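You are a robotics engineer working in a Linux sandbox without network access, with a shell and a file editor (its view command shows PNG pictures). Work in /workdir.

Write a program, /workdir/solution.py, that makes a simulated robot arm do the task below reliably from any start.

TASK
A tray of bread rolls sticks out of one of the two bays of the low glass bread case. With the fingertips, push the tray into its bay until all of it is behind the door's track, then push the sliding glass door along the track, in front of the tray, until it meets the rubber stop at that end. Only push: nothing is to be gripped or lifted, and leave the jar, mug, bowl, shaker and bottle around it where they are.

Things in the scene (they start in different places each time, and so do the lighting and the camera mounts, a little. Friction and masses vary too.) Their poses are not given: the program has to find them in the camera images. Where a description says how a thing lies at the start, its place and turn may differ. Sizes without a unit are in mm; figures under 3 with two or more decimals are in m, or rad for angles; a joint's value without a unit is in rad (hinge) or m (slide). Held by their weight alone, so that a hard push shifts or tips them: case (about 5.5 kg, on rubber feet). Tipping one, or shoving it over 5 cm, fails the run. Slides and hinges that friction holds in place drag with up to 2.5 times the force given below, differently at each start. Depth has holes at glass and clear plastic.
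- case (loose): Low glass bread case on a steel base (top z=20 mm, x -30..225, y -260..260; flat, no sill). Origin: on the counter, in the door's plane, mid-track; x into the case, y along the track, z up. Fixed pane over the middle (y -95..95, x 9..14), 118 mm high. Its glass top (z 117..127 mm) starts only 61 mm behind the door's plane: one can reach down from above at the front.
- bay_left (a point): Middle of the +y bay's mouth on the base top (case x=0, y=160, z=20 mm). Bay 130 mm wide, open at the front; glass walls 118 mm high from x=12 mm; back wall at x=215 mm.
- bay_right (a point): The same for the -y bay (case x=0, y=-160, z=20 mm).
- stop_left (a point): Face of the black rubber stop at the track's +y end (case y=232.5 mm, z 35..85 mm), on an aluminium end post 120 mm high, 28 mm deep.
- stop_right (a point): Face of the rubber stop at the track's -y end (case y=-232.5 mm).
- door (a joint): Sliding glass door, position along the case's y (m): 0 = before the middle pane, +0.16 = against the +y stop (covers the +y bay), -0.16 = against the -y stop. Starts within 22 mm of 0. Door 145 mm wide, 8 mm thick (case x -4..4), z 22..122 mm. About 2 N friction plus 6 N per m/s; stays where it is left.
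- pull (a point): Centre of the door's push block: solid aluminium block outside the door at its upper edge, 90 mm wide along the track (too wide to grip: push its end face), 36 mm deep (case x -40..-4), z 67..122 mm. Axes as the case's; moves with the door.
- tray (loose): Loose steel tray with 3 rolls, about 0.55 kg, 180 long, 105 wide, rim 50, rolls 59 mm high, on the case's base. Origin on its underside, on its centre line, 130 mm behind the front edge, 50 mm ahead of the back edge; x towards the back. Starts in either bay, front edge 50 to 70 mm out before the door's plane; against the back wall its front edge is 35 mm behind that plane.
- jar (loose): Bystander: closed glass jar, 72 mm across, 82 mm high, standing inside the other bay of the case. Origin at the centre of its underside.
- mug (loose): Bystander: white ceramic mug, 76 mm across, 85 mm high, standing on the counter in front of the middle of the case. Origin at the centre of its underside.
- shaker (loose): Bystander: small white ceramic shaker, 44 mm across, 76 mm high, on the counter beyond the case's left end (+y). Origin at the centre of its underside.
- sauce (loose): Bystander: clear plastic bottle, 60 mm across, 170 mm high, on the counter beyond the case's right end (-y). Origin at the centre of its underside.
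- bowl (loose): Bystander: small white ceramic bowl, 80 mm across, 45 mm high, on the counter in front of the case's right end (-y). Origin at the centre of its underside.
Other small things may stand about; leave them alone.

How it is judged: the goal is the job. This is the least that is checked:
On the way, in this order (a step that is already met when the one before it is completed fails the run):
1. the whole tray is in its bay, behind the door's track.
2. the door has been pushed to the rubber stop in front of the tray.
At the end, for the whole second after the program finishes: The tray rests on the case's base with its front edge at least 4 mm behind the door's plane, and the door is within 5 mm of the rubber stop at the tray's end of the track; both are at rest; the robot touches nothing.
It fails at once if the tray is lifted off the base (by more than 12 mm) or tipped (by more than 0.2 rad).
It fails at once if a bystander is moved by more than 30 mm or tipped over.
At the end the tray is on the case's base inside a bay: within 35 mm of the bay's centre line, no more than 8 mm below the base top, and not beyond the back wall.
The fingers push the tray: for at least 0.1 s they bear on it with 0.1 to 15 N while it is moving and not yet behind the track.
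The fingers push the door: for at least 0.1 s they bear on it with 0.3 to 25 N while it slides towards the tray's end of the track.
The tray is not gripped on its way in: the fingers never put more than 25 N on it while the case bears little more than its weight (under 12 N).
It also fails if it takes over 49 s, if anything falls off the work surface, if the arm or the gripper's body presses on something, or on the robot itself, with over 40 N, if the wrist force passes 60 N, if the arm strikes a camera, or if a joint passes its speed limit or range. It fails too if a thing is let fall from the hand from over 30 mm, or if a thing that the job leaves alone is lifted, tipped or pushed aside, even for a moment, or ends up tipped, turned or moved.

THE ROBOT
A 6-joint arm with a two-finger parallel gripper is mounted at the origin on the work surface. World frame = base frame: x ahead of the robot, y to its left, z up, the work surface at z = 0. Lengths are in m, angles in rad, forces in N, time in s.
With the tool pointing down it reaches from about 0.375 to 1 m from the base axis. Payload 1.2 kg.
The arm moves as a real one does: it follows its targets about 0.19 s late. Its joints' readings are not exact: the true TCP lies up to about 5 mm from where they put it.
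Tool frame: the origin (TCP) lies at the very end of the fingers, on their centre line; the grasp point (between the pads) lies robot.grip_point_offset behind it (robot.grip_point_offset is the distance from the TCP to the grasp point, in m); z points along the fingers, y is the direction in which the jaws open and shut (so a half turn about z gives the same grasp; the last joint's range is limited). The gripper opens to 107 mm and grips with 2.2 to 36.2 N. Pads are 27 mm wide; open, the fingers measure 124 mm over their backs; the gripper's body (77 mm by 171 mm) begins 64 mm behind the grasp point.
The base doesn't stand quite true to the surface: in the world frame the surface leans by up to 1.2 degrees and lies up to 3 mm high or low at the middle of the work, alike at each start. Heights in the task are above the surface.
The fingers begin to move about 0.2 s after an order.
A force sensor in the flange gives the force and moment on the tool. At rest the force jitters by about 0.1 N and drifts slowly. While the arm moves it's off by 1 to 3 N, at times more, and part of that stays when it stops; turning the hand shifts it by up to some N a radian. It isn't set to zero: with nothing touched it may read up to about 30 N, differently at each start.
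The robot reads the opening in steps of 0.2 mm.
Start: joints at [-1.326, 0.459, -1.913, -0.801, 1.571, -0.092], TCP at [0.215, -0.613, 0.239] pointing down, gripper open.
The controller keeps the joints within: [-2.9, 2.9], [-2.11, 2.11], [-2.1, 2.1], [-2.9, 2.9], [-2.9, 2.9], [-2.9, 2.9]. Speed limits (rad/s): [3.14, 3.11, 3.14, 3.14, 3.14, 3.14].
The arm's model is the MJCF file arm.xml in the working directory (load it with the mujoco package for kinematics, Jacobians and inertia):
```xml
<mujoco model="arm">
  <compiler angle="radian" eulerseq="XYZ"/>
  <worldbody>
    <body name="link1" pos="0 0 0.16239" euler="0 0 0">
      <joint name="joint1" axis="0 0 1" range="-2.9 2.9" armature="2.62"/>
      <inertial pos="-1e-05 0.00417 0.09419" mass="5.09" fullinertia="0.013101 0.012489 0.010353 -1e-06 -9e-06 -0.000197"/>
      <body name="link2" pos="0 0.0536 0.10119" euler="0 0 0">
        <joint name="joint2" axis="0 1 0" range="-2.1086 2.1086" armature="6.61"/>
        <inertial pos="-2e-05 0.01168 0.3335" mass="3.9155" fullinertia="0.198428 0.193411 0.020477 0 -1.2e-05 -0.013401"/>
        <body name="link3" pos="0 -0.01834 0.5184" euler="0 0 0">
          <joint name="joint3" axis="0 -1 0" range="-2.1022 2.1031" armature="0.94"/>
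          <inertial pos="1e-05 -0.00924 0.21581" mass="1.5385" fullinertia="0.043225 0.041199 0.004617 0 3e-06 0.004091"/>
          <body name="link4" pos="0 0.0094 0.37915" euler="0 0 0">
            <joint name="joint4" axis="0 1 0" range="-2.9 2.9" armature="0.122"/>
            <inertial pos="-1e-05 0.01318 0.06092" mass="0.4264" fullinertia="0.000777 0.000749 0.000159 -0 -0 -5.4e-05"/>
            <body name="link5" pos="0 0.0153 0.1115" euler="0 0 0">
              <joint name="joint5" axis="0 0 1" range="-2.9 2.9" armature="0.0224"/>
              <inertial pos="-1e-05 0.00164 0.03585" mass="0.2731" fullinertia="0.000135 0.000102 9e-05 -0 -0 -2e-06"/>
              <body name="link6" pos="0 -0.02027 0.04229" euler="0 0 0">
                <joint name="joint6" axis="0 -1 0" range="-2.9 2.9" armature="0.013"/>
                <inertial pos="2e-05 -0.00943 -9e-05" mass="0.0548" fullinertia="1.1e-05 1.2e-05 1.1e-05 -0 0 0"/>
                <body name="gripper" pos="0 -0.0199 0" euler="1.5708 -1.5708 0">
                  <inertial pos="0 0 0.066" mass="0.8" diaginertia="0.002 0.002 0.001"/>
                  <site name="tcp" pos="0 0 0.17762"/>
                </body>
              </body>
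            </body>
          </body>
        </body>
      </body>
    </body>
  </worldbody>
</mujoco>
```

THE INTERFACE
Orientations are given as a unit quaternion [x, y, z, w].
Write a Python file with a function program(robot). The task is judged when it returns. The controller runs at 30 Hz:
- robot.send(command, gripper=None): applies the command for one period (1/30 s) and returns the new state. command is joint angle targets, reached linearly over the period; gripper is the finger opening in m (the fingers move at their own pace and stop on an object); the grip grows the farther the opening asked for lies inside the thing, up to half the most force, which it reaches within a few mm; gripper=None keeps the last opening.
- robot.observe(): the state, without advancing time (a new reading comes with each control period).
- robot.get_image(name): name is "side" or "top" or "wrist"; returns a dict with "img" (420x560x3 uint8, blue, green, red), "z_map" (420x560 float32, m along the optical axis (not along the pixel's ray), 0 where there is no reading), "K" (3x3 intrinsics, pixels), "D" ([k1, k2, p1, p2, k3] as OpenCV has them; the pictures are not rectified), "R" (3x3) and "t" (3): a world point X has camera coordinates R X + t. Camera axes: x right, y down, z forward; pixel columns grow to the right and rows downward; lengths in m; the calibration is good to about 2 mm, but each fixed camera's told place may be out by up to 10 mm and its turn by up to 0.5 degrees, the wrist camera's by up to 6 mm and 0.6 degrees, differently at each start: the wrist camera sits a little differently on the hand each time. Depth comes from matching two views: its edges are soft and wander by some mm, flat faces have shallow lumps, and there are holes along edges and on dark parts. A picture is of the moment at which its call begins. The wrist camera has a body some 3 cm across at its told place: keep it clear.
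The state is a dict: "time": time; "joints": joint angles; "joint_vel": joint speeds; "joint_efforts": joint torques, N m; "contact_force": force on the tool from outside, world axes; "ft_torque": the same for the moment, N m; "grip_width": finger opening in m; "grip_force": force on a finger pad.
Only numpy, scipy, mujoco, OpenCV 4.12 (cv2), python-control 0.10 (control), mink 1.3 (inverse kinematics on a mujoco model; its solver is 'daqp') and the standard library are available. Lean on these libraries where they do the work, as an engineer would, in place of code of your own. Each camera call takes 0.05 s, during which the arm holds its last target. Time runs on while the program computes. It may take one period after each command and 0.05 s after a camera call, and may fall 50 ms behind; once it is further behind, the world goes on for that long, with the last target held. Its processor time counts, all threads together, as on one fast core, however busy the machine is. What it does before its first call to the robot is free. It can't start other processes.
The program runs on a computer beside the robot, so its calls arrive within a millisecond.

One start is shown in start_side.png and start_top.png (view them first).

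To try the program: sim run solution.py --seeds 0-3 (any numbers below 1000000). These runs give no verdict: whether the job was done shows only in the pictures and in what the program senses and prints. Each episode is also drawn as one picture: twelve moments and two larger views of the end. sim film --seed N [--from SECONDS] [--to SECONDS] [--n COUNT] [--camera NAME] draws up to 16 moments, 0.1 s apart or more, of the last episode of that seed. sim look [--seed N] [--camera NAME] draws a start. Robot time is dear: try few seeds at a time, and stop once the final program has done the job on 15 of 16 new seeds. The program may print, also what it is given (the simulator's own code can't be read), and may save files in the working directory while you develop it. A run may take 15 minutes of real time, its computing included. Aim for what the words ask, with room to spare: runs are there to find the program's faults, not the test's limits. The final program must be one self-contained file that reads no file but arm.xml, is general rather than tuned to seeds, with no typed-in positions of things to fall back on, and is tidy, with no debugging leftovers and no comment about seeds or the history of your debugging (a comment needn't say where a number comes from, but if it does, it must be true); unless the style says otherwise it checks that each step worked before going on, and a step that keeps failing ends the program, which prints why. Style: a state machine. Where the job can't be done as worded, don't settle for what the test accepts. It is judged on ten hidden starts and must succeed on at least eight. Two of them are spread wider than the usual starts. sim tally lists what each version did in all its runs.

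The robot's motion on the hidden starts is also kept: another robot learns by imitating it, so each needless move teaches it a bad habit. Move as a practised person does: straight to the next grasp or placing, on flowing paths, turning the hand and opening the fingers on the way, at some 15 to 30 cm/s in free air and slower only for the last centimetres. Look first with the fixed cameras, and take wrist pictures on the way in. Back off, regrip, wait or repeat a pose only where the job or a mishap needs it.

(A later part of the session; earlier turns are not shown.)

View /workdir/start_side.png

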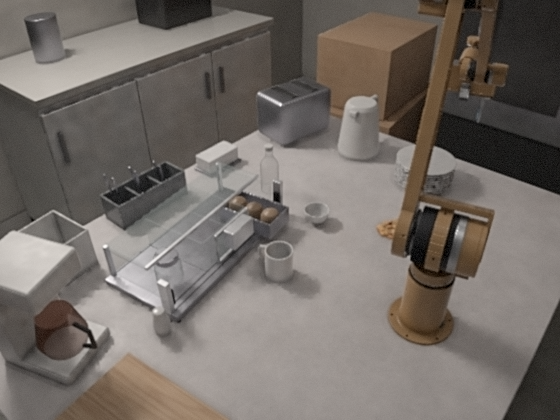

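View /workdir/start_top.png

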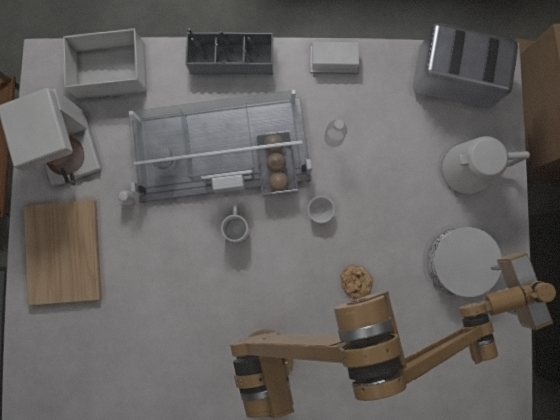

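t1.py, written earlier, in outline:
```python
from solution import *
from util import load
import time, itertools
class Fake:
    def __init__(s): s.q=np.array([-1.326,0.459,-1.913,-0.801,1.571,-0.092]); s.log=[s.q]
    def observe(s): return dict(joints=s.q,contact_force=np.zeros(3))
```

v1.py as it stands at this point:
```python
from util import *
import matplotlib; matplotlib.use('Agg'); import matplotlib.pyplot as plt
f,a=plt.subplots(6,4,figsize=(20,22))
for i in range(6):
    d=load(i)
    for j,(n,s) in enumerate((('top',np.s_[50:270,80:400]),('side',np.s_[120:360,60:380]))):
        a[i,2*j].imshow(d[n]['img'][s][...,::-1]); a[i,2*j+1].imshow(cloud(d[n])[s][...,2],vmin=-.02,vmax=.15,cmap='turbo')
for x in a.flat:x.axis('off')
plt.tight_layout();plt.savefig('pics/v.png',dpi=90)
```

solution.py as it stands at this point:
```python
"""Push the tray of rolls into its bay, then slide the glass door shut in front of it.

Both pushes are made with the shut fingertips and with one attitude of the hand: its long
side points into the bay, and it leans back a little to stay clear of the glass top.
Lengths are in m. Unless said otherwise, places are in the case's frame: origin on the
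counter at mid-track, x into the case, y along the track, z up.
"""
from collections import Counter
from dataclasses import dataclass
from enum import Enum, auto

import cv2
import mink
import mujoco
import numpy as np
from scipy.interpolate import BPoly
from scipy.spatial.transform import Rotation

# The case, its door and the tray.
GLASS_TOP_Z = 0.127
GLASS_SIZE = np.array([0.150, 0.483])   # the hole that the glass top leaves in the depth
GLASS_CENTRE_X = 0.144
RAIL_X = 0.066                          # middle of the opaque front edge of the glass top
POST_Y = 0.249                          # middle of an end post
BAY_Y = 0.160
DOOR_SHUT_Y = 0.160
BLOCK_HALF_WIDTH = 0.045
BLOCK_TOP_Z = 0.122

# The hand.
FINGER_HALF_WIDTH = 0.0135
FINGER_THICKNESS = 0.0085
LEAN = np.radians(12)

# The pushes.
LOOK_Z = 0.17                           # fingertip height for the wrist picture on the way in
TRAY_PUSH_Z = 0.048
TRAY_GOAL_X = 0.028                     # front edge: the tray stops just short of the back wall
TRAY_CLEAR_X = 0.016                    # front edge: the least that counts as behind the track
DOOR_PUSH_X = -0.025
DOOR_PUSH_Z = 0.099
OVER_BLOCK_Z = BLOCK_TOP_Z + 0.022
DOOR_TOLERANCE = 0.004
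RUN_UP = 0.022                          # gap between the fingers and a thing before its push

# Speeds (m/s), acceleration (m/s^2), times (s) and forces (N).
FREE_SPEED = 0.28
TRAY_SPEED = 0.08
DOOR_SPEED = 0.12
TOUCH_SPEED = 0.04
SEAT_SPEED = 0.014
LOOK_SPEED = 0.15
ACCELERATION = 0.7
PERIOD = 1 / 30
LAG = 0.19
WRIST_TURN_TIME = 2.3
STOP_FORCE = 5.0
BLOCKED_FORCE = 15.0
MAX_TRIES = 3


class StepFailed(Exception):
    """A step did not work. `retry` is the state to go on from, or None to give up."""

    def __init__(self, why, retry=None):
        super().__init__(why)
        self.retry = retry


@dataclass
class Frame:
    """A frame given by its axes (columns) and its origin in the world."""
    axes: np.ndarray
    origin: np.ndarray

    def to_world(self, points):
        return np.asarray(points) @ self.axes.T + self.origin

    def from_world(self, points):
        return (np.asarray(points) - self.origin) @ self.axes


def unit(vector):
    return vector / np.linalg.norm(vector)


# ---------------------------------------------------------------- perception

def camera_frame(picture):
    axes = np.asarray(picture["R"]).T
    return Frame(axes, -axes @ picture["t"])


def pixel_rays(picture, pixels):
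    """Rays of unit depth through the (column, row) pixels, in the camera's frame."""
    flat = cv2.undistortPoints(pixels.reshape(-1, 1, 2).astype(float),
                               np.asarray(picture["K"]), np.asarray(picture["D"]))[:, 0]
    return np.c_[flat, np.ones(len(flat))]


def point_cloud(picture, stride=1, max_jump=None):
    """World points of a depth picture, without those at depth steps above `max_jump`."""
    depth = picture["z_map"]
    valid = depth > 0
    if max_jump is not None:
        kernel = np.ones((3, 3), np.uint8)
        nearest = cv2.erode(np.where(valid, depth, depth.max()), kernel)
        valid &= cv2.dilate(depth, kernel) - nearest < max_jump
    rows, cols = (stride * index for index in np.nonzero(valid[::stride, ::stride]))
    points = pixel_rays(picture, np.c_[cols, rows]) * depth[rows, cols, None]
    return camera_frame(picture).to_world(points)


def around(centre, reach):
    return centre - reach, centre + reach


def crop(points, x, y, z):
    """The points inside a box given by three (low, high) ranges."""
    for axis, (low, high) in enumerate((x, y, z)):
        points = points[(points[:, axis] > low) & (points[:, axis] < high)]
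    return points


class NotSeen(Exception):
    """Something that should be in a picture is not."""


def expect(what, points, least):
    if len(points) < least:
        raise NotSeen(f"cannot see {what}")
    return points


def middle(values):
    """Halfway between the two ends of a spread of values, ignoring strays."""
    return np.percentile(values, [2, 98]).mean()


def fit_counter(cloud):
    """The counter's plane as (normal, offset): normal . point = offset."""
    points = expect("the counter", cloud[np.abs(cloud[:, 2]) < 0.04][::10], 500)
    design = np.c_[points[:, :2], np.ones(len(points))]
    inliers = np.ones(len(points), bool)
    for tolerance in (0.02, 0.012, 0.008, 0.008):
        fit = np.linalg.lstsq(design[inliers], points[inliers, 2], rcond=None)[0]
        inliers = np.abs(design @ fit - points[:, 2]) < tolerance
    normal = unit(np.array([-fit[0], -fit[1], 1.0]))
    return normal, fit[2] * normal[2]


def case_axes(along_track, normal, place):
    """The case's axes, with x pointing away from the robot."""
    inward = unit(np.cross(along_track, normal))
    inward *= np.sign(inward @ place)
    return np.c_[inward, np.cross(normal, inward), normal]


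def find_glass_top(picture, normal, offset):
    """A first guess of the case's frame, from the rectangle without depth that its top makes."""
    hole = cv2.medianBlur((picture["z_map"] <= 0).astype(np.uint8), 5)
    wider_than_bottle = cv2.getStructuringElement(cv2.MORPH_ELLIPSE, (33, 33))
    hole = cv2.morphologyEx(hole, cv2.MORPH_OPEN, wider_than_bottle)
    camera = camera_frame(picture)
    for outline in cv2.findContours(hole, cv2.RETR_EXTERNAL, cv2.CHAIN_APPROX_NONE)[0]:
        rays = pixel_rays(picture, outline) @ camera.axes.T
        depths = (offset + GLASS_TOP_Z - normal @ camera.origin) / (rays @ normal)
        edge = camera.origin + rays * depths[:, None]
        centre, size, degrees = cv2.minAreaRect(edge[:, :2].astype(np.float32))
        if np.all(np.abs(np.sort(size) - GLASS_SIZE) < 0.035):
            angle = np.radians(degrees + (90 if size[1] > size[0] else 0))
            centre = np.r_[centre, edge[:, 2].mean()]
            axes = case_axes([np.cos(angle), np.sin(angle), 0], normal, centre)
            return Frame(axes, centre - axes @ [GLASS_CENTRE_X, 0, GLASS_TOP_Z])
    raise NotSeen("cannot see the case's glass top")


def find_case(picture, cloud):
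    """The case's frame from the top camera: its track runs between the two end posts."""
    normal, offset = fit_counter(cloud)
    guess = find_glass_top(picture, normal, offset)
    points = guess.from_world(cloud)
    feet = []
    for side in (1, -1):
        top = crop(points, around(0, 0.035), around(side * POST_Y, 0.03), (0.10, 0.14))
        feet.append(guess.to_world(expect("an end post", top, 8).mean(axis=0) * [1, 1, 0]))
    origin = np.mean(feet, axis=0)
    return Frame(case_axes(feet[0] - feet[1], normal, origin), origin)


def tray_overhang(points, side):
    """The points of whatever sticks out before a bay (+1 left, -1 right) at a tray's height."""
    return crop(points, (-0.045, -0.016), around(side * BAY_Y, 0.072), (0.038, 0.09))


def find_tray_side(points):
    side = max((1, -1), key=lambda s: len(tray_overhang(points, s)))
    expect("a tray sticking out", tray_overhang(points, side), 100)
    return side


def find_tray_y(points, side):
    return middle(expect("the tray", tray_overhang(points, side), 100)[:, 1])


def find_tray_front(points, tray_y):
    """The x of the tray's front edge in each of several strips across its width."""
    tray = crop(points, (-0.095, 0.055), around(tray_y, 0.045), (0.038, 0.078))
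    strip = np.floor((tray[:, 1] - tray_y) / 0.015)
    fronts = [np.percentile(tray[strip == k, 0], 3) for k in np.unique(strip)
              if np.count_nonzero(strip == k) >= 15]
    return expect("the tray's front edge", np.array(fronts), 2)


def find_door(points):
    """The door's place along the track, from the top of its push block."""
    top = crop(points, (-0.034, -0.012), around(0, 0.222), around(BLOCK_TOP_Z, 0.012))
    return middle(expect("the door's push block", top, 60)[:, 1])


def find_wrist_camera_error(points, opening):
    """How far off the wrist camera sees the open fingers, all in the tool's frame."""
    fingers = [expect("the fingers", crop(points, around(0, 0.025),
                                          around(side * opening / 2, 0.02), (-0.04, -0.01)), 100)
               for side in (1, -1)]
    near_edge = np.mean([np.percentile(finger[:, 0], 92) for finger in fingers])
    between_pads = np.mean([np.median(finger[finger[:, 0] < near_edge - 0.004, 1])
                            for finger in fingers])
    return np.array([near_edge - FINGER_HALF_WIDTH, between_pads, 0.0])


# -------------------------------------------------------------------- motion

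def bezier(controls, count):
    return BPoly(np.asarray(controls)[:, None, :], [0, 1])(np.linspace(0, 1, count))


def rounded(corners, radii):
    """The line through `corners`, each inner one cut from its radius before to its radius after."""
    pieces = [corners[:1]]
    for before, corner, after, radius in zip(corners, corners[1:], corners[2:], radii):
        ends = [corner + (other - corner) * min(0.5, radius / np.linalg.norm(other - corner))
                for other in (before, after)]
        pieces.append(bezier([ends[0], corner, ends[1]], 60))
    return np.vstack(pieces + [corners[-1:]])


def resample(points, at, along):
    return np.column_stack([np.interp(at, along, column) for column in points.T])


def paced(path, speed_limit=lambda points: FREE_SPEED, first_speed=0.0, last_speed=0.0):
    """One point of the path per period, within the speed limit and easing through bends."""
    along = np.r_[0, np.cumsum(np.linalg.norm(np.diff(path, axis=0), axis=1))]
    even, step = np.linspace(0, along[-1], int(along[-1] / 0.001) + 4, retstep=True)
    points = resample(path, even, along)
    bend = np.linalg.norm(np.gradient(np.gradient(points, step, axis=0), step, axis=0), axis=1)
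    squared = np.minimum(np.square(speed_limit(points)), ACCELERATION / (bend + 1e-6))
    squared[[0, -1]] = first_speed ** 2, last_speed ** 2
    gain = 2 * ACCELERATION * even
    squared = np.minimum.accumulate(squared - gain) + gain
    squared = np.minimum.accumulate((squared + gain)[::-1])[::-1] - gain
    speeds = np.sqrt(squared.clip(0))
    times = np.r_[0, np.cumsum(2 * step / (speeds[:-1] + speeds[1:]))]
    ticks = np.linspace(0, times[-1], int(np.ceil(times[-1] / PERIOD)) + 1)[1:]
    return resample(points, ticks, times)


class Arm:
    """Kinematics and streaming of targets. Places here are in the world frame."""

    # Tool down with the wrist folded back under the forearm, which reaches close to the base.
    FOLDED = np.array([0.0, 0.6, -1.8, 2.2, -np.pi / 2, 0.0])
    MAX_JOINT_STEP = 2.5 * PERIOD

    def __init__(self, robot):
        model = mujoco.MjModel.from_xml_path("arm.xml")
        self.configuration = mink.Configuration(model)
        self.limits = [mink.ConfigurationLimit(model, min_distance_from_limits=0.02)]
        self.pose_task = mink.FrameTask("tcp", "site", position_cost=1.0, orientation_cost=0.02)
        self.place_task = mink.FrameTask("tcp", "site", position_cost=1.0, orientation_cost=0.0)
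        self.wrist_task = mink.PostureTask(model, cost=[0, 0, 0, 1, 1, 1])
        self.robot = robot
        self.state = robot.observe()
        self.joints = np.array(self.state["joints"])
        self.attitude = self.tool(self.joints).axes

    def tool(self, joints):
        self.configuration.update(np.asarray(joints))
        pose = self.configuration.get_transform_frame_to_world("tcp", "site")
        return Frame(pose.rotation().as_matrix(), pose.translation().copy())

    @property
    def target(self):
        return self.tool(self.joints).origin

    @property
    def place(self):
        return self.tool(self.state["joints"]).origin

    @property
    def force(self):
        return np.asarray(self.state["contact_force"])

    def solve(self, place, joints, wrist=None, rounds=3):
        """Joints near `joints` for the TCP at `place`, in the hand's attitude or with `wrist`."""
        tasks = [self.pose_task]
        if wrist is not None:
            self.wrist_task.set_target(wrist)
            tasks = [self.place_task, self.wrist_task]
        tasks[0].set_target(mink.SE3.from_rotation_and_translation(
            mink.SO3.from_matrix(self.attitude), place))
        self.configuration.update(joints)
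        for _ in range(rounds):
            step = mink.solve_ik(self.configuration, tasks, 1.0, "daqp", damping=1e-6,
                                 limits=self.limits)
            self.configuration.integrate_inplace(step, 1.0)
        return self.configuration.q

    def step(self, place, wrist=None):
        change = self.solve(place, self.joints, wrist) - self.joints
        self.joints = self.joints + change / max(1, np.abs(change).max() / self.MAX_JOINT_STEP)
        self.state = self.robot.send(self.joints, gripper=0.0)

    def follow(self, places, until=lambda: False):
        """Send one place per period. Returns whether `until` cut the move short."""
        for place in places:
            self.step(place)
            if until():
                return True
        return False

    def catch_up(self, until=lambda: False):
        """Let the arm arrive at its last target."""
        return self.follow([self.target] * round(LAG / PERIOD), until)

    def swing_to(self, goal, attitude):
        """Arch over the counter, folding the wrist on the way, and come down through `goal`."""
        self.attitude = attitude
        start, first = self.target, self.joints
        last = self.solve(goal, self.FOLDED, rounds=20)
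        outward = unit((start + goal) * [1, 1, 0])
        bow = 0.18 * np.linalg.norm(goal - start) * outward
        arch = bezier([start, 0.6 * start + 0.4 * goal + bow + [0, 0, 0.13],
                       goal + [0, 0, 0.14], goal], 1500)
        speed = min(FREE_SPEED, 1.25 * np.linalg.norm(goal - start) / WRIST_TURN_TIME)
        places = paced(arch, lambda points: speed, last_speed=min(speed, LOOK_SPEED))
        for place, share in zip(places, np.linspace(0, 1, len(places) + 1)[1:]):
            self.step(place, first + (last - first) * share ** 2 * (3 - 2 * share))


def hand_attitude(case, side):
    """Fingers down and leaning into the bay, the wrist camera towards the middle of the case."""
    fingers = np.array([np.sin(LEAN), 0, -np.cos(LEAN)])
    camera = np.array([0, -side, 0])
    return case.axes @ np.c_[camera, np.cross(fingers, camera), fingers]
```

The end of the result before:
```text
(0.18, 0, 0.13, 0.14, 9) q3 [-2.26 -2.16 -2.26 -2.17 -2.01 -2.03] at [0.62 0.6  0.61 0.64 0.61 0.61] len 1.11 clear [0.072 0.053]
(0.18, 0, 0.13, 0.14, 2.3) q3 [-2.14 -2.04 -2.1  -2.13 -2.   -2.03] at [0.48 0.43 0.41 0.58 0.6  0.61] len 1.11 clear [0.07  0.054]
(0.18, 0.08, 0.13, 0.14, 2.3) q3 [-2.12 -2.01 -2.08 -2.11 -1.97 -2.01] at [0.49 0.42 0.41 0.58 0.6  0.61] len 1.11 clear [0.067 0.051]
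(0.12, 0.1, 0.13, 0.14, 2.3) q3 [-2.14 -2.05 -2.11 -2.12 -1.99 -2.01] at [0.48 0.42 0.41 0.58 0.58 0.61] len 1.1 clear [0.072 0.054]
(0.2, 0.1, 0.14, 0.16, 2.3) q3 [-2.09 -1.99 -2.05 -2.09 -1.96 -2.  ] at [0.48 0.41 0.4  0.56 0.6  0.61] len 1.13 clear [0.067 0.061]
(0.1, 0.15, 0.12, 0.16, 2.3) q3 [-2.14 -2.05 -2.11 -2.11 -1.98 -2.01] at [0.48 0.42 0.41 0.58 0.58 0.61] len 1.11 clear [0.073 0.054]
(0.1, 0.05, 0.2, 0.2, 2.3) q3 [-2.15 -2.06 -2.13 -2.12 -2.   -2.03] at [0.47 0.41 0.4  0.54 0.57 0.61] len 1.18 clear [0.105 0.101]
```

```bash
cd /workdir; python - <<'E'
s=open('solution.py').read()
a=s.index("        outward = unit((start + goal)"); b=s.index("def hand_attitude")
s=s[:a]+'''        # The bow away from the base keeps the elbow from closing up while the wrist folds.
        bow = np.linalg.norm(goal - start) * unit((start + goal) * [1, 1, 0])
        arch = bezier([start, 0.6 * start + 0.4 * goal + 0.24 * bow + [0, 0, 0.15],
                       goal + 0.08 * bow + [0, 0, 0.16], goal], 1500)
        speed = min(FREE_SPEED, 1.3 * np.linalg.norm(goal - start) / WRIST_TURN_TIME)
        places = paced(arch, lambda points: speed, last_speed=min(speed, LOOK_SPEED))
        turn_ticks = min(len(places), WRIST_TURN_TIME / PERIOD)
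        for tick, place in enumerate(places, 1):
            share = min(1.0, tick / turn_ticks)
            self.step(place, first + (last - first) * share ** 2 * (3 - 2 * share))


'''+s[b:]
s=s.replace("min_distance_from_limits=0.02","min_distance_from_limits=0.035")
open('solution.py','w').write(s)
E
cat > logger.txt <<'E'

import pickle as _pk
class _Log:
    def __init__(s,r): s.r=r; s.steps=[]; s.pics=[]
    def observe(s): return s.r.observe()
    def send(s,q,gripper=None):
        st=s.r.send(q,gripper=gripper); s.steps.append((np.array(q),st)); return st
    def get_image(s,n):
        st=s.r.observe(); p=s.r.get_image(n); s.pics.append((n,st,p)); return p
_program=program
def program(robot):
    L=_Log(robot)
    try: _program(L)
    finally:
        k='%08d'%(abs(L.pics[0][2]['t'][0])*1e12%1e8); print('KEY',k)
        _pk.dump((L.steps,L.pics),open(f'data/r_{k}.pkl','wb'))
E
cat > go.sh <<'E'
#!/bin/bash
# usage: go.sh seeds [extra file]
cat solution.py $2 logger.txt > dev.py
sim run dev.py --seeds $1 | tee last.txt
awk '/^seed/{s=$2;sub(":","",s)} /KEY/{system("mv data/r_"$2".pkl data/run"s".pkl")}' last.txt
E
chmod +x go.sh
cat > look.txt <<'E'

def program(robot):
    print(robot.r.grip_point_offset)
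    a=Arm(robot); p=robot.get_image('top'); robot.get_image('wrist'); c=point_cloud(p); case=find_case(p,c); P=case.from_world(c)
    s=find_tray_side(P); y=find_tray_y(P,s); x=np.median(find_tray_front(P,y))
    a.swing_to(case.to_world([x-.03,y,LOOK_Z]),hand_attitude(case,s))
    robot.get_image('wrist')
    for _ in range(4): a.catch_up()
    robot.get_image('wrist')
E
./go.sh 4-5 look.txt
```

```text
seed 4: ran (4.67 s)
  peaks (forces smoothed over 0.04 s; joint_speed as a share of its limit): {'wrist_N': 1.05, 'joint_speed': 0.67}
  printed:
    0.0115
    KEY 72161724
seed 5: ran (5.5 s)
  peaks (forces smoothed over 0.04 s; joint_speed as a share of its limit): {'wrist_N': 1.08, 'joint_speed': 0.64}
  printed:
    0.0115
    KEY 15365198
seed 4 drawn, picture: /workdir/pics/film_8_4.png
seed 5 drawn, picture: /workdir/pics/film_8_5.png
2 run
```

```bash
cd /workdir; cat > v5.py <<'E'
from t1 import *
import pickle,sys
import matplotlib; matplotlib.use('Agg'); import matplotlib.pyplot as plt
f,a=plt.subplots(4,4,figsize=(22,19)); r=0
for i in (4,5):
    st,pics=pickle.load(open(f'data/run{i}.pkl','rb')); top=pics[0][2]; case=find_case(top,point_cloud(top)); arm=Arm(Fake())
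    for n,s,p in pics[2:]:
        T=arm.tool(s['joints']); print(s['time'],T.from_world(camera_frame(p).origin))
        P=case.from_world(point_cloud(p,2,.012)); P=crop(P,(-.15,.12),(-.32,.32),(-.03,.15))
        a[r,0].imshow(p['img'][...,::-1]); a[r,1].imshow(p['z_map'],cmap='turbo')
        P=P[np.argsort(P[:,2])]
        a[r,2].scatter(P[:,1],P[:,0],c=P[:,2],s=2,cmap='turbo'); a[r,3].scatter(P[:,0],P[:,2],c=abs(P[:,1]),s=1,cmap='turbo')
        for k in (2,3): a[r,k].set_aspect('equal'); a[r,k].grid()
        r+=1
    print(np.diff([s['time'] for _,s in st]).max(), st[0][1]['time'])
plt.tight_layout();plt.savefig('pics/v.png',dpi=90)
E
python v5.py
```

View /workdir/pics/v.png

View /workdir/pics/film_8_4.png

```text
2.4667 [ 0.067 -0.02  -0.157]
3.3167 [ 0.067 -0.02  -0.157]
0.08329999999999993 0.1333
3.3 [ 0.067 -0.02  -0.157]
4.15 [ 0.067 -0.02  -0.157]
0.08330000000000037 0.1333
```

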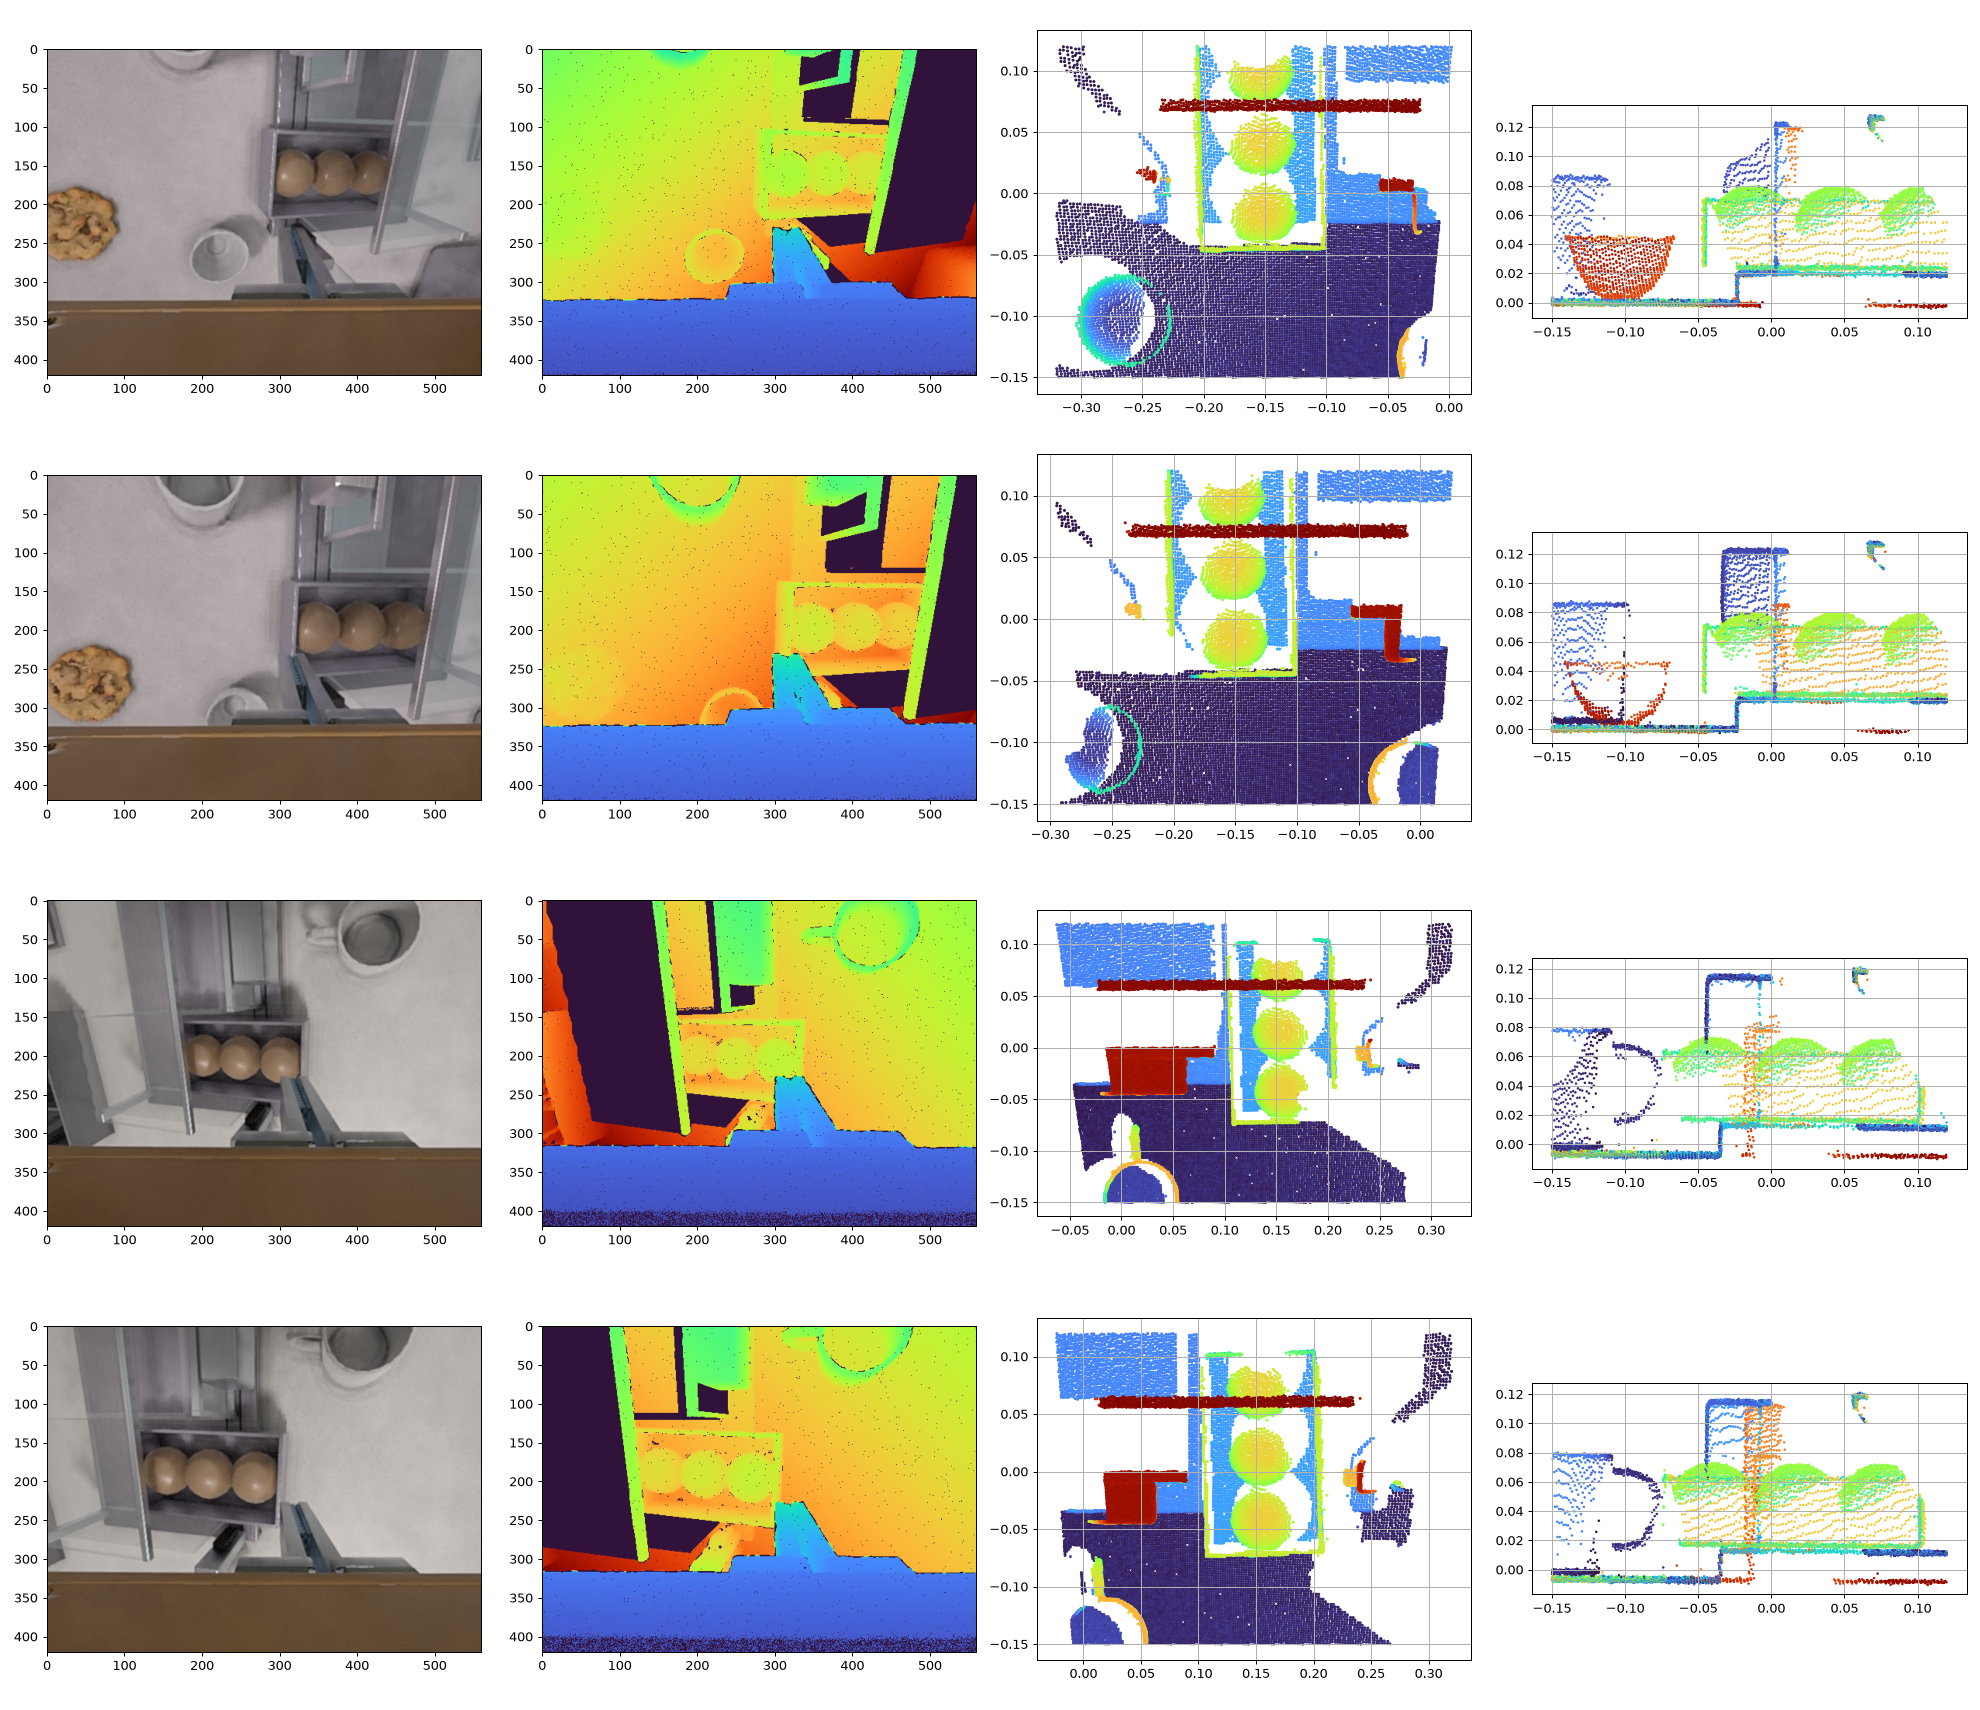

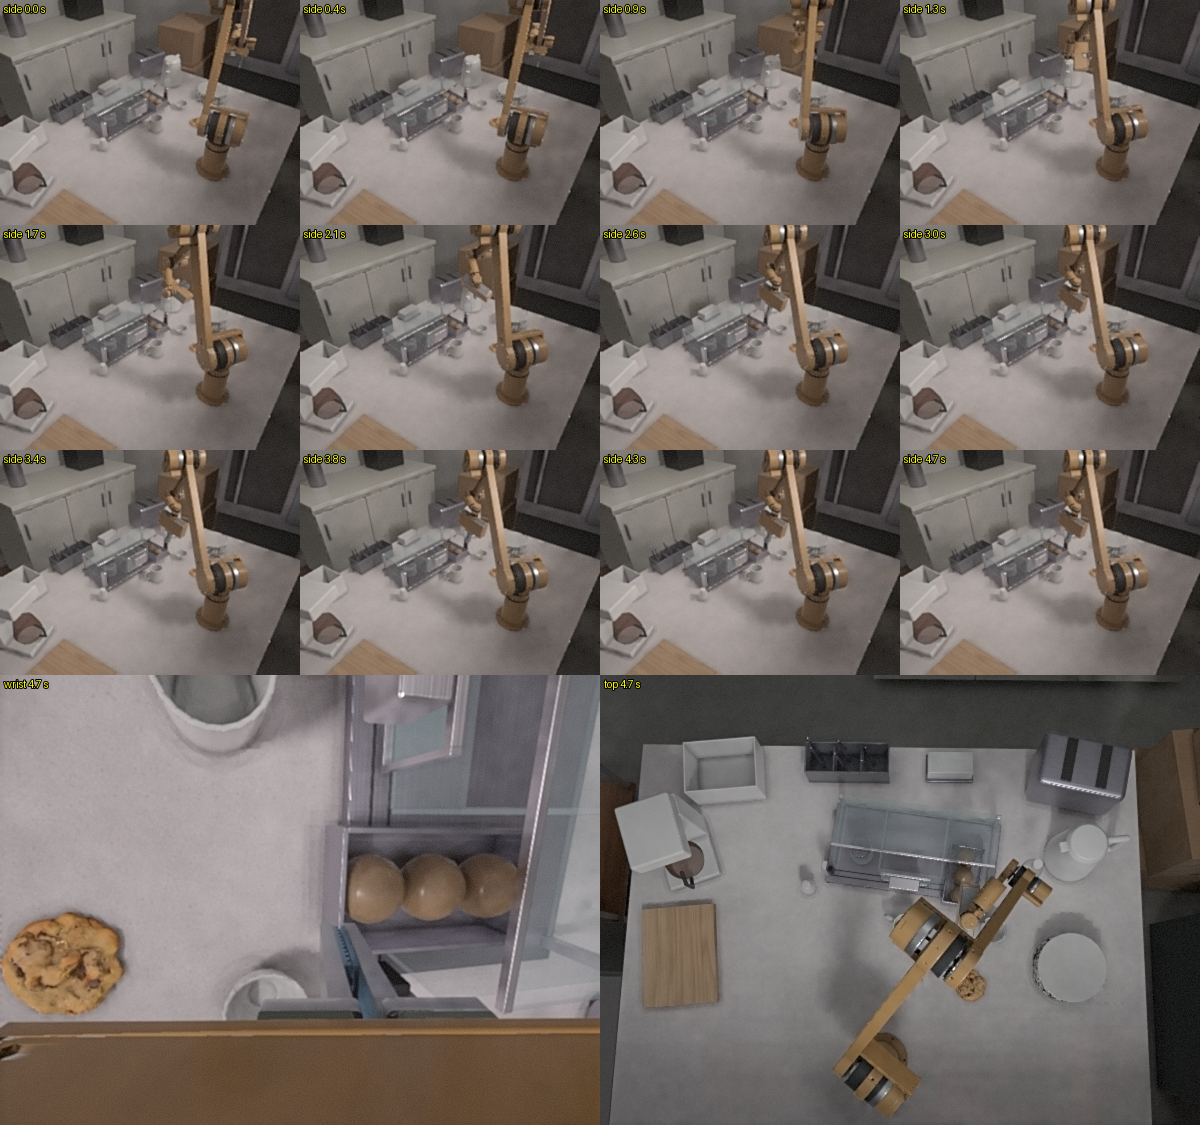

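```bash
cd /workdir; python - <<'E'
s=open('solution.py').read()
s=s.replace("LEAN = np.radians(12)","BODY_BEHIND_TCP = 0.075\nLEAN = np.radians(15)").replace("TRAY_PUSH_Z = 0.048","TRAY_PUSH_Z = 0.051")
s=s.replace("BLOCK_HALF_WIDTH = 0.045","DOOR_HALF_WIDTH = 0.0725\nTRAY_HALF_WIDTH = 0.0525\nBLOCK_HALF_WIDTH = 0.045")
s=s.replace('''def find_tray_front(points''','''def find_tray_y_by_rim(points, side, guess):
    """The tray's centre line from its inner rim; the fingers may hide the outer one."""
    tray = crop(points, (-0.045, -0.016), around(guess, 0.075), (0.038, 0.078))
    return side * (np.percentile(side * expect("the tray", tray, 100)[:, 1], 1) + TRAY_HALF_WIDTH)


def find_tray_front(points''')
s=s.replace('''def find_wrist_camera_error''','''def find_door_by_edge(points, side):
    """The door's place along the track, from the trailing end of its top edge."""
    edge = crop(points, around(0, 0.008), around(0, 0.225), around(BLOCK_TOP_Z, 0.008))
    trailing = np.percentile(side * expect("the door", edge, 30)[:, 1], 1)
    return side * (trailing + DOOR_HALF_WIDTH)


def find_case_shift(points, side, tray_y):
    """Where the wrist camera finds the case's origin, in the frame that the top camera gave."""
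    counter = crop(points, (-0.13, -0.055), around(side * BAY_Y, 0.11), around(0, 0.025))
    z = np.median(expect("the counter", counter, 200)[:, 2])
    rail = crop(points, around(RAIL_X, 0.03), around(side * 0.13, 0.08),
                around(GLASS_TOP_Z + z, 0.008))
    x = middle(expect("the edge of the glass top", rail, 60)[:, 0]) - RAIL_X
    y = find_tray_y_by_rim(points - [x, 0, z], side, tray_y) - tray_y
    return np.array([x, y, z])


def is_hand(points):
    """Which points, given in the tool's frame, lie on the shut fingers or the gripper's body."""
    across, along_jaws, ahead = np.abs(points[:, 0]), np.abs(points[:, 1]), points[:, 2]
    fingers = ((across < FINGER_HALF_WIDTH + 0.006) & (along_jaws < FINGER_THICKNESS + 0.006)
               & (ahead < 0.012))
    return fingers | ((across < 0.04) & (ahead < 0.004 - BODY_BEHIND_TCP))


def find_wrist_camera_error''')
s+='''

# ------------------------------------------------------------- state machine

class State(Enum):
    SURVEY = auto()
    REACH = auto()
    AIM = auto()
    PUSH_TRAY = auto()
    CHECK_TRAY = auto()
    PUSH_DOOR = auto()
    WITHDRAW = auto()
    CHECK_DOOR = auto()
    DONE = auto()
    FAILED = auto()


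class Job:
    """Each state has a method of its name, which does the step and returns the next state."""

    def __init__(self, robot):
        self.robot = robot
        self.arm = Arm(robot)
        self.case = None            # the case's Frame
        self.camera_error = None    # of the wrist camera, in the tool's frame
        self.side = None            # the tray's bay: +1 left, -1 right
        self.tray_y = None
        self.tray_front = None
        self.door = None
        self.felt_stop = False

    def run(self):
        state, failures = State.SURVEY, Counter()
        while state not in (State.DONE, State.FAILED):
            try:
                state = getattr(self, state.name.lower())()
            except StepFailed as failure:
                failures[state] += 1
                if failures[state] < MAX_TRIES and failure.then is not State.FAILED:
                    print(f"{state.name}: {failure}; trying again")
                    state = failure.then or state
                else:
                    print(f"Giving up in {state.name}: {failure}")
                    state = State.FAILED

    @property
    def target(self):
        return self.case.from_world(self.arm.target)

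    @property
    def place(self):
        return self.case.from_world(self.arm.place)

    def follow(self, places, until=lambda: False):
        return self.arm.follow(self.case.to_world(places), until)

    def blocked_test(self):
        """A test for whether the force has since changed by more than any push takes."""
        before = self.arm.force
        return lambda: np.linalg.norm(self.arm.force - before) > BLOCKED_FORCE

    def ease_off(self):
        """Call the target back to where the lagging arm is, so that it presses no harder."""
        self.follow([self.place] * 2)

    def wrist_view(self):
        """What the wrist camera sees besides the hand."""
        tool = self.arm.tool(self.robot.observe()["joints"])
        cloud = point_cloud(self.robot.get_image("wrist"), stride=2, max_jump=0.012)
        points = tool.from_world(cloud) - self.camera_error
        return self.case.from_world(tool.to_world(points[~is_hand(points)]))

    def survey(self):
        """Find everything with the top camera, and line the wrist camera up with the fingers."""
        top, wrist = self.robot.get_image("top"), self.robot.get_image("wrist")
        cloud = point_cloud(top)
        self.case = find_case(top, cloud)
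        points = self.case.from_world(cloud)
        self.side = find_tray_side(points)
        self.tray_y = find_tray_y(points, self.side)
        self.tray_front = np.median(find_tray_front(points, self.tray_y))
        self.door = find_door(points)
        hand = self.arm.tool(self.arm.joints).from_world(point_cloud(wrist, 2, max_jump=0.008))
        self.camera_error = find_wrist_camera_error(hand, self.arm.state["grip_width"])
        return State.REACH

    def reach(self):
        above_run_up = [self.tray_front - FINGER_THICKNESS - RUN_UP, self.tray_y, LOOK_Z]
        self.arm.swing_to(self.case.to_world(above_run_up), hand_attitude(self.case, self.side))
        return State.AIM

    def aim(self):
        """Correct the case's place with a wrist picture taken on the way down."""
        points = self.wrist_view()
        shift = find_case_shift(points, self.side, self.tray_y)
        self.tray_front = np.median(find_tray_front(points - shift, self.tray_y))
        self.case = Frame(self.case.axes, self.case.to_world(shift))
        print(f"Tray in the {'left' if self.side > 0 else 'right'} bay, "
              f"{-1000 * self.tray_front:.0f} mm out")
        return State.PUSH_TRAY

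    def push_tray(self):
        """Come down before the tray and push it in, in one stroke."""
        touch_x = self.tray_front - FINGER_THICKNESS
        corners = [self.target, [TRAY_GOAL_X - FINGER_THICKNESS, self.tray_y, TRAY_PUSH_Z]]
        if self.target[2] > TRAY_PUSH_Z + 0.005:
            corners.insert(1, [touch_x - RUN_UP, self.tray_y, TRAY_PUSH_Z])

        def speed_limit(points):
            return np.interp(points[:, 0] - touch_x, [-0.015, -0.004, 0.004, 0.015],
                             [FREE_SPEED, TOUCH_SPEED, TOUCH_SPEED, TRAY_SPEED])

        stroke = paced(rounded(np.array(corners), [0.025]), speed_limit, self.arm.speed)
        blocked = self.blocked_test()
        if self.follow(stroke, blocked) or self.arm.catch_up(blocked):
            self.ease_off()
            if self.place[2] > TRAY_PUSH_Z + 0.005:
                self.follow(paced(np.array([self.target, [*self.target[:2], LOOK_Z]])))
                raise StepFailed("the hand met something on its way down", then=State.AIM)
        return State.CHECK_TRAY

    def check_tray(self):
        self.tray_front = find_tray_front(self.wrist_view(), self.tray_y).min()
        found = f"front edge {1000 * self.tray_front:.0f} mm behind the door's plane"
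        if self.tray_front < TRAY_CLEAR_X:
            raise StepFailed(f"the tray is not in, {found}", then=State.PUSH_TRAY)
        print(f"Tray in, {found}")
        return State.PUSH_DOOR

    def push_door(self):
        """Hop over the push block, come down beyond it, and push until the stop is felt."""
        side = self.side
        # Places along the track count towards the tray's end here.
        touch = side * self.door - BLOCK_HALF_WIDTH - FINGER_HALF_WIDTH
        near_end = side * self.door + BLOCK_HALF_WIDTH + FINGER_HALF_WIDTH
        shut = DOOR_SHUT_Y - BLOCK_HALF_WIDTH - FINGER_HALF_WIDTH
        corners = [self.target,
                   [DOOR_PUSH_X, side * (touch - RUN_UP), OVER_BLOCK_Z],
                   [DOOR_PUSH_X, side * (touch - RUN_UP), DOOR_PUSH_Z],
                   [DOOR_PUSH_X, side * (shut + 0.015), DOOR_PUSH_Z]]
        radii = [0.025, 0.016]
        if self.target[2] < DOOR_PUSH_Z:
            corners[1:1] = [[DOOR_PUSH_X, self.tray_y, TRAY_PUSH_Z + 0.035],
                            [DOOR_PUSH_X, side * (near_end + 0.03), OVER_BLOCK_Z]]
            radii[:0] = [0.04, 0.04]

        def speed_limit(points):
            pushing = (points[:, 2] < DOOR_PUSH_Z + 0.002) & (np.gradient(side * points[:, 1]) > 5e-4)
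            pace = np.interp(side * points[:, 1],
                             [touch - 0.012, touch - 0.004, touch + 0.004, touch + 0.02,
                              shut - 0.025, shut - 0.006],
                             [DOOR_SPEED, TOUCH_SPEED, TOUCH_SPEED, DOOR_SPEED,
                              DOOR_SPEED, SEAT_SPEED])
            return np.where(pushing, pace, FREE_SPEED)

        blocked = self.blocked_test()
        sliding_forces = []
        self.felt_stop = False

        def stopped():
            travel = side * self.place[1]
            resistance = -side * self.arm.force @ self.case.axes[:, 1]
            if sliding_forces and travel > shut - 0.012:
                self.felt_stop = resistance > np.median(sliding_forces[-8:]) + STOP_FORCE
            elif travel < touch or sliding_forces:
                sliding_forces.append(resistance)
            return self.felt_stop or blocked()

        if self.follow(paced(rounded(np.array(corners), radii), speed_limit), stopped):
            self.ease_off()
        return State.WITHDRAW

    def withdraw(self):
        """Leave the block's end face and rise clear of the case."""
        back = self.target + [-0.004, -self.side * 0.016, 0.004]
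        self.follow(paced(bezier([self.target, back, [*back[:2], OVER_BLOCK_Z + 0.01]], 100)))
        self.arm.catch_up()
        return State.CHECK_DOOR

    def check_door(self):
        self.door = find_door_by_edge(self.wrist_view(), self.side)
        gap = DOOR_SHUT_Y - self.side * self.door
        found = f"stop {'felt' if self.felt_stop else 'not felt'}, gap seen {1000 * gap:.1f} mm"
        if gap > DOOR_TOLERANCE or not self.felt_stop:
            raise StepFailed(f"the door is not shut, {found}", then=State.PUSH_DOOR)
        print(f"Door shut, {found}")
        return State.DONE


def program(robot):
    cv2.setNumThreads(1)
    Job(robot).run()
'''
s=s.replace('''`retry` is the state to go on from, or None to give up."""

    def __init__(self, why, retry=None):
        super().__init__(why)
        self.retry = retry''','''`then` is the state to go on from; None repeats the step."""

    def __init__(self, why, then=None):
        super().__init__(why)
        self.then = then''')
s=s.replace('''class NotSeen(Exception):
    """Something that should be in a picture is not."""


''','').replace("NotSeen","StepFailed")
s=s.replace("        self.attitude = self.tool(self.joints).axes\n","        self.attitude = self.tool(self.joints).axes\n        self.speed = 0.0\n")
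s=s.replace("        change = self.solve(place","        self.speed = np.linalg.norm(place - self.target) / PERIOD\n        change = self.solve(place")
open('solution.py','w').write(s)
E
cat > v6.py <<'E'
from t1 import *
import pickle,sys
import matplotlib; matplotlib.use('Agg'); import matplotlib.pyplot as plt
class Replay:
    def __init__(s,p): s.p=list(p)
    def observe(s): return s.p[0][1]
    def get_image(s,n): return s.p.pop(0)[2]
def replay(i):
    st,pics=pickle.load(open(f'data/run{i}.pkl','rb')); J=Job(Replay(pics)); J.survey(); c0=J.case; J.aim(); return st,pics,J,c0
if __name__=='__main__':
  ids=sys.argv[1:]; f,a=plt.subplots(len(ids),5,figsize=(24,4.5*len(ids)),squeeze=False)
  for r,i in enumerate(ids):
    st,pics,J,c0=replay(i); print(i,'shift',c0.from_world(J.case.origin)*1000,'cam',J.camera_error*1000,'door',J.door)
    t=np.array([s['time'] for _,s in st]); P=np.array([J.case.from_world(J.arm.tool(s['joints']).origin) for _,s in st]); C=np.array([J.case.from_world(J.arm.tool(q).origin) for q,s in st])
    F=np.array([s['contact_force'] for _,s in st])@J.case.axes; k=np.searchsorted(t,pics[2][1]['time']); F-=F[k+8]
    print('  gaps',[(round(x,2),round(d,3)) for x,d in zip(t,np.diff(t)) if d>.035])
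    a[r,0].plot(t[k:],P[k:]); a[r,0].plot(t[k:],C[k:],':'); a[r,0].plot(t[1:],np.linalg.norm(np.diff(P,axis=0),axis=1)/np.diff(t),'k'); a[r,1].plot(t,F)
    a[r,2].plot(P[k:,1],P[k:,2],'.-'); a[r,2].add_patch(plt.Rectangle((J.door-.0585,.067),.117,.055,fill=False)); a[r,2].set_aspect('equal')
    for c in (3,4):
        X=crop(J.wrist_view(),(-.1,.12),(-.3,.3),(-.02,.15)); X=X[np.argsort(X[:,2])]; a[r,c].scatter(X[:,1],X[:,0],c=X[:,2],s=2,cmap='turbo',vmin=0,vmax=.13); a[r,c].set_aspect('equal')
    for x in a[r]: x.grid()
  plt.tight_layout();plt.savefig('pics/v.png',dpi=82)
E
./go.sh 4-5 && python v6.py 4 5
```

View /workdir/pics/v.png

```text
seed 4: ran (11.62 s)
  peaks (forces smoothed over 0.04 s; joint_speed as a share of its limit): {'wrist_N': 12.37, 'joint_speed': 0.67}
  printed:
    Tray in the right bay, 51 mm out
    Tray in, front edge 26 mm behind the door's plane
    CHECK_DOOR: cannot see the door; trying again
    CHECK_DOOR: cannot see the door; trying again
    Giving up in CHECK_DOOR: cannot see the door
    KEY 72161724
seed 5: ran (12.25 s)
  peaks (forces smoothed over 0.04 s; joint_speed as a share of its limit): {'wrist_N': 11.44, 'joint_speed': 0.64}
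  printed:
    Tray in the left bay, 68 mm out
    Tray in, front edge 27 mm behind the door's plane
    Door shut, stop felt, gap seen -0.5 mm
    KEY 15365198
seed 4 drawn, picture: /workdir/pics/film_10_4.png
seed 5 drawn, picture: /workdir/pics/film_10_5.png
2 run
Tray in the right bay, 51 mm out
4 shift [6.477 1.499 0.317] cam [ 1.251 -0.728  0.   ] door 0.01469226734870369
  gaps [(np.float64(2.47), np.float64(0.083)), (np.float64(4.68), np.float64(0.083))]
Tray in the left bay, 68 mm out
5 shift [-4.263  1.102 -6.573] cam [4.145 0.678 0.   ] door 0.02197051485637297
  gaps [(np.float64(3.3), np.float64(0.083)), (np.float64(5.75), np.float64(0.083))]
```

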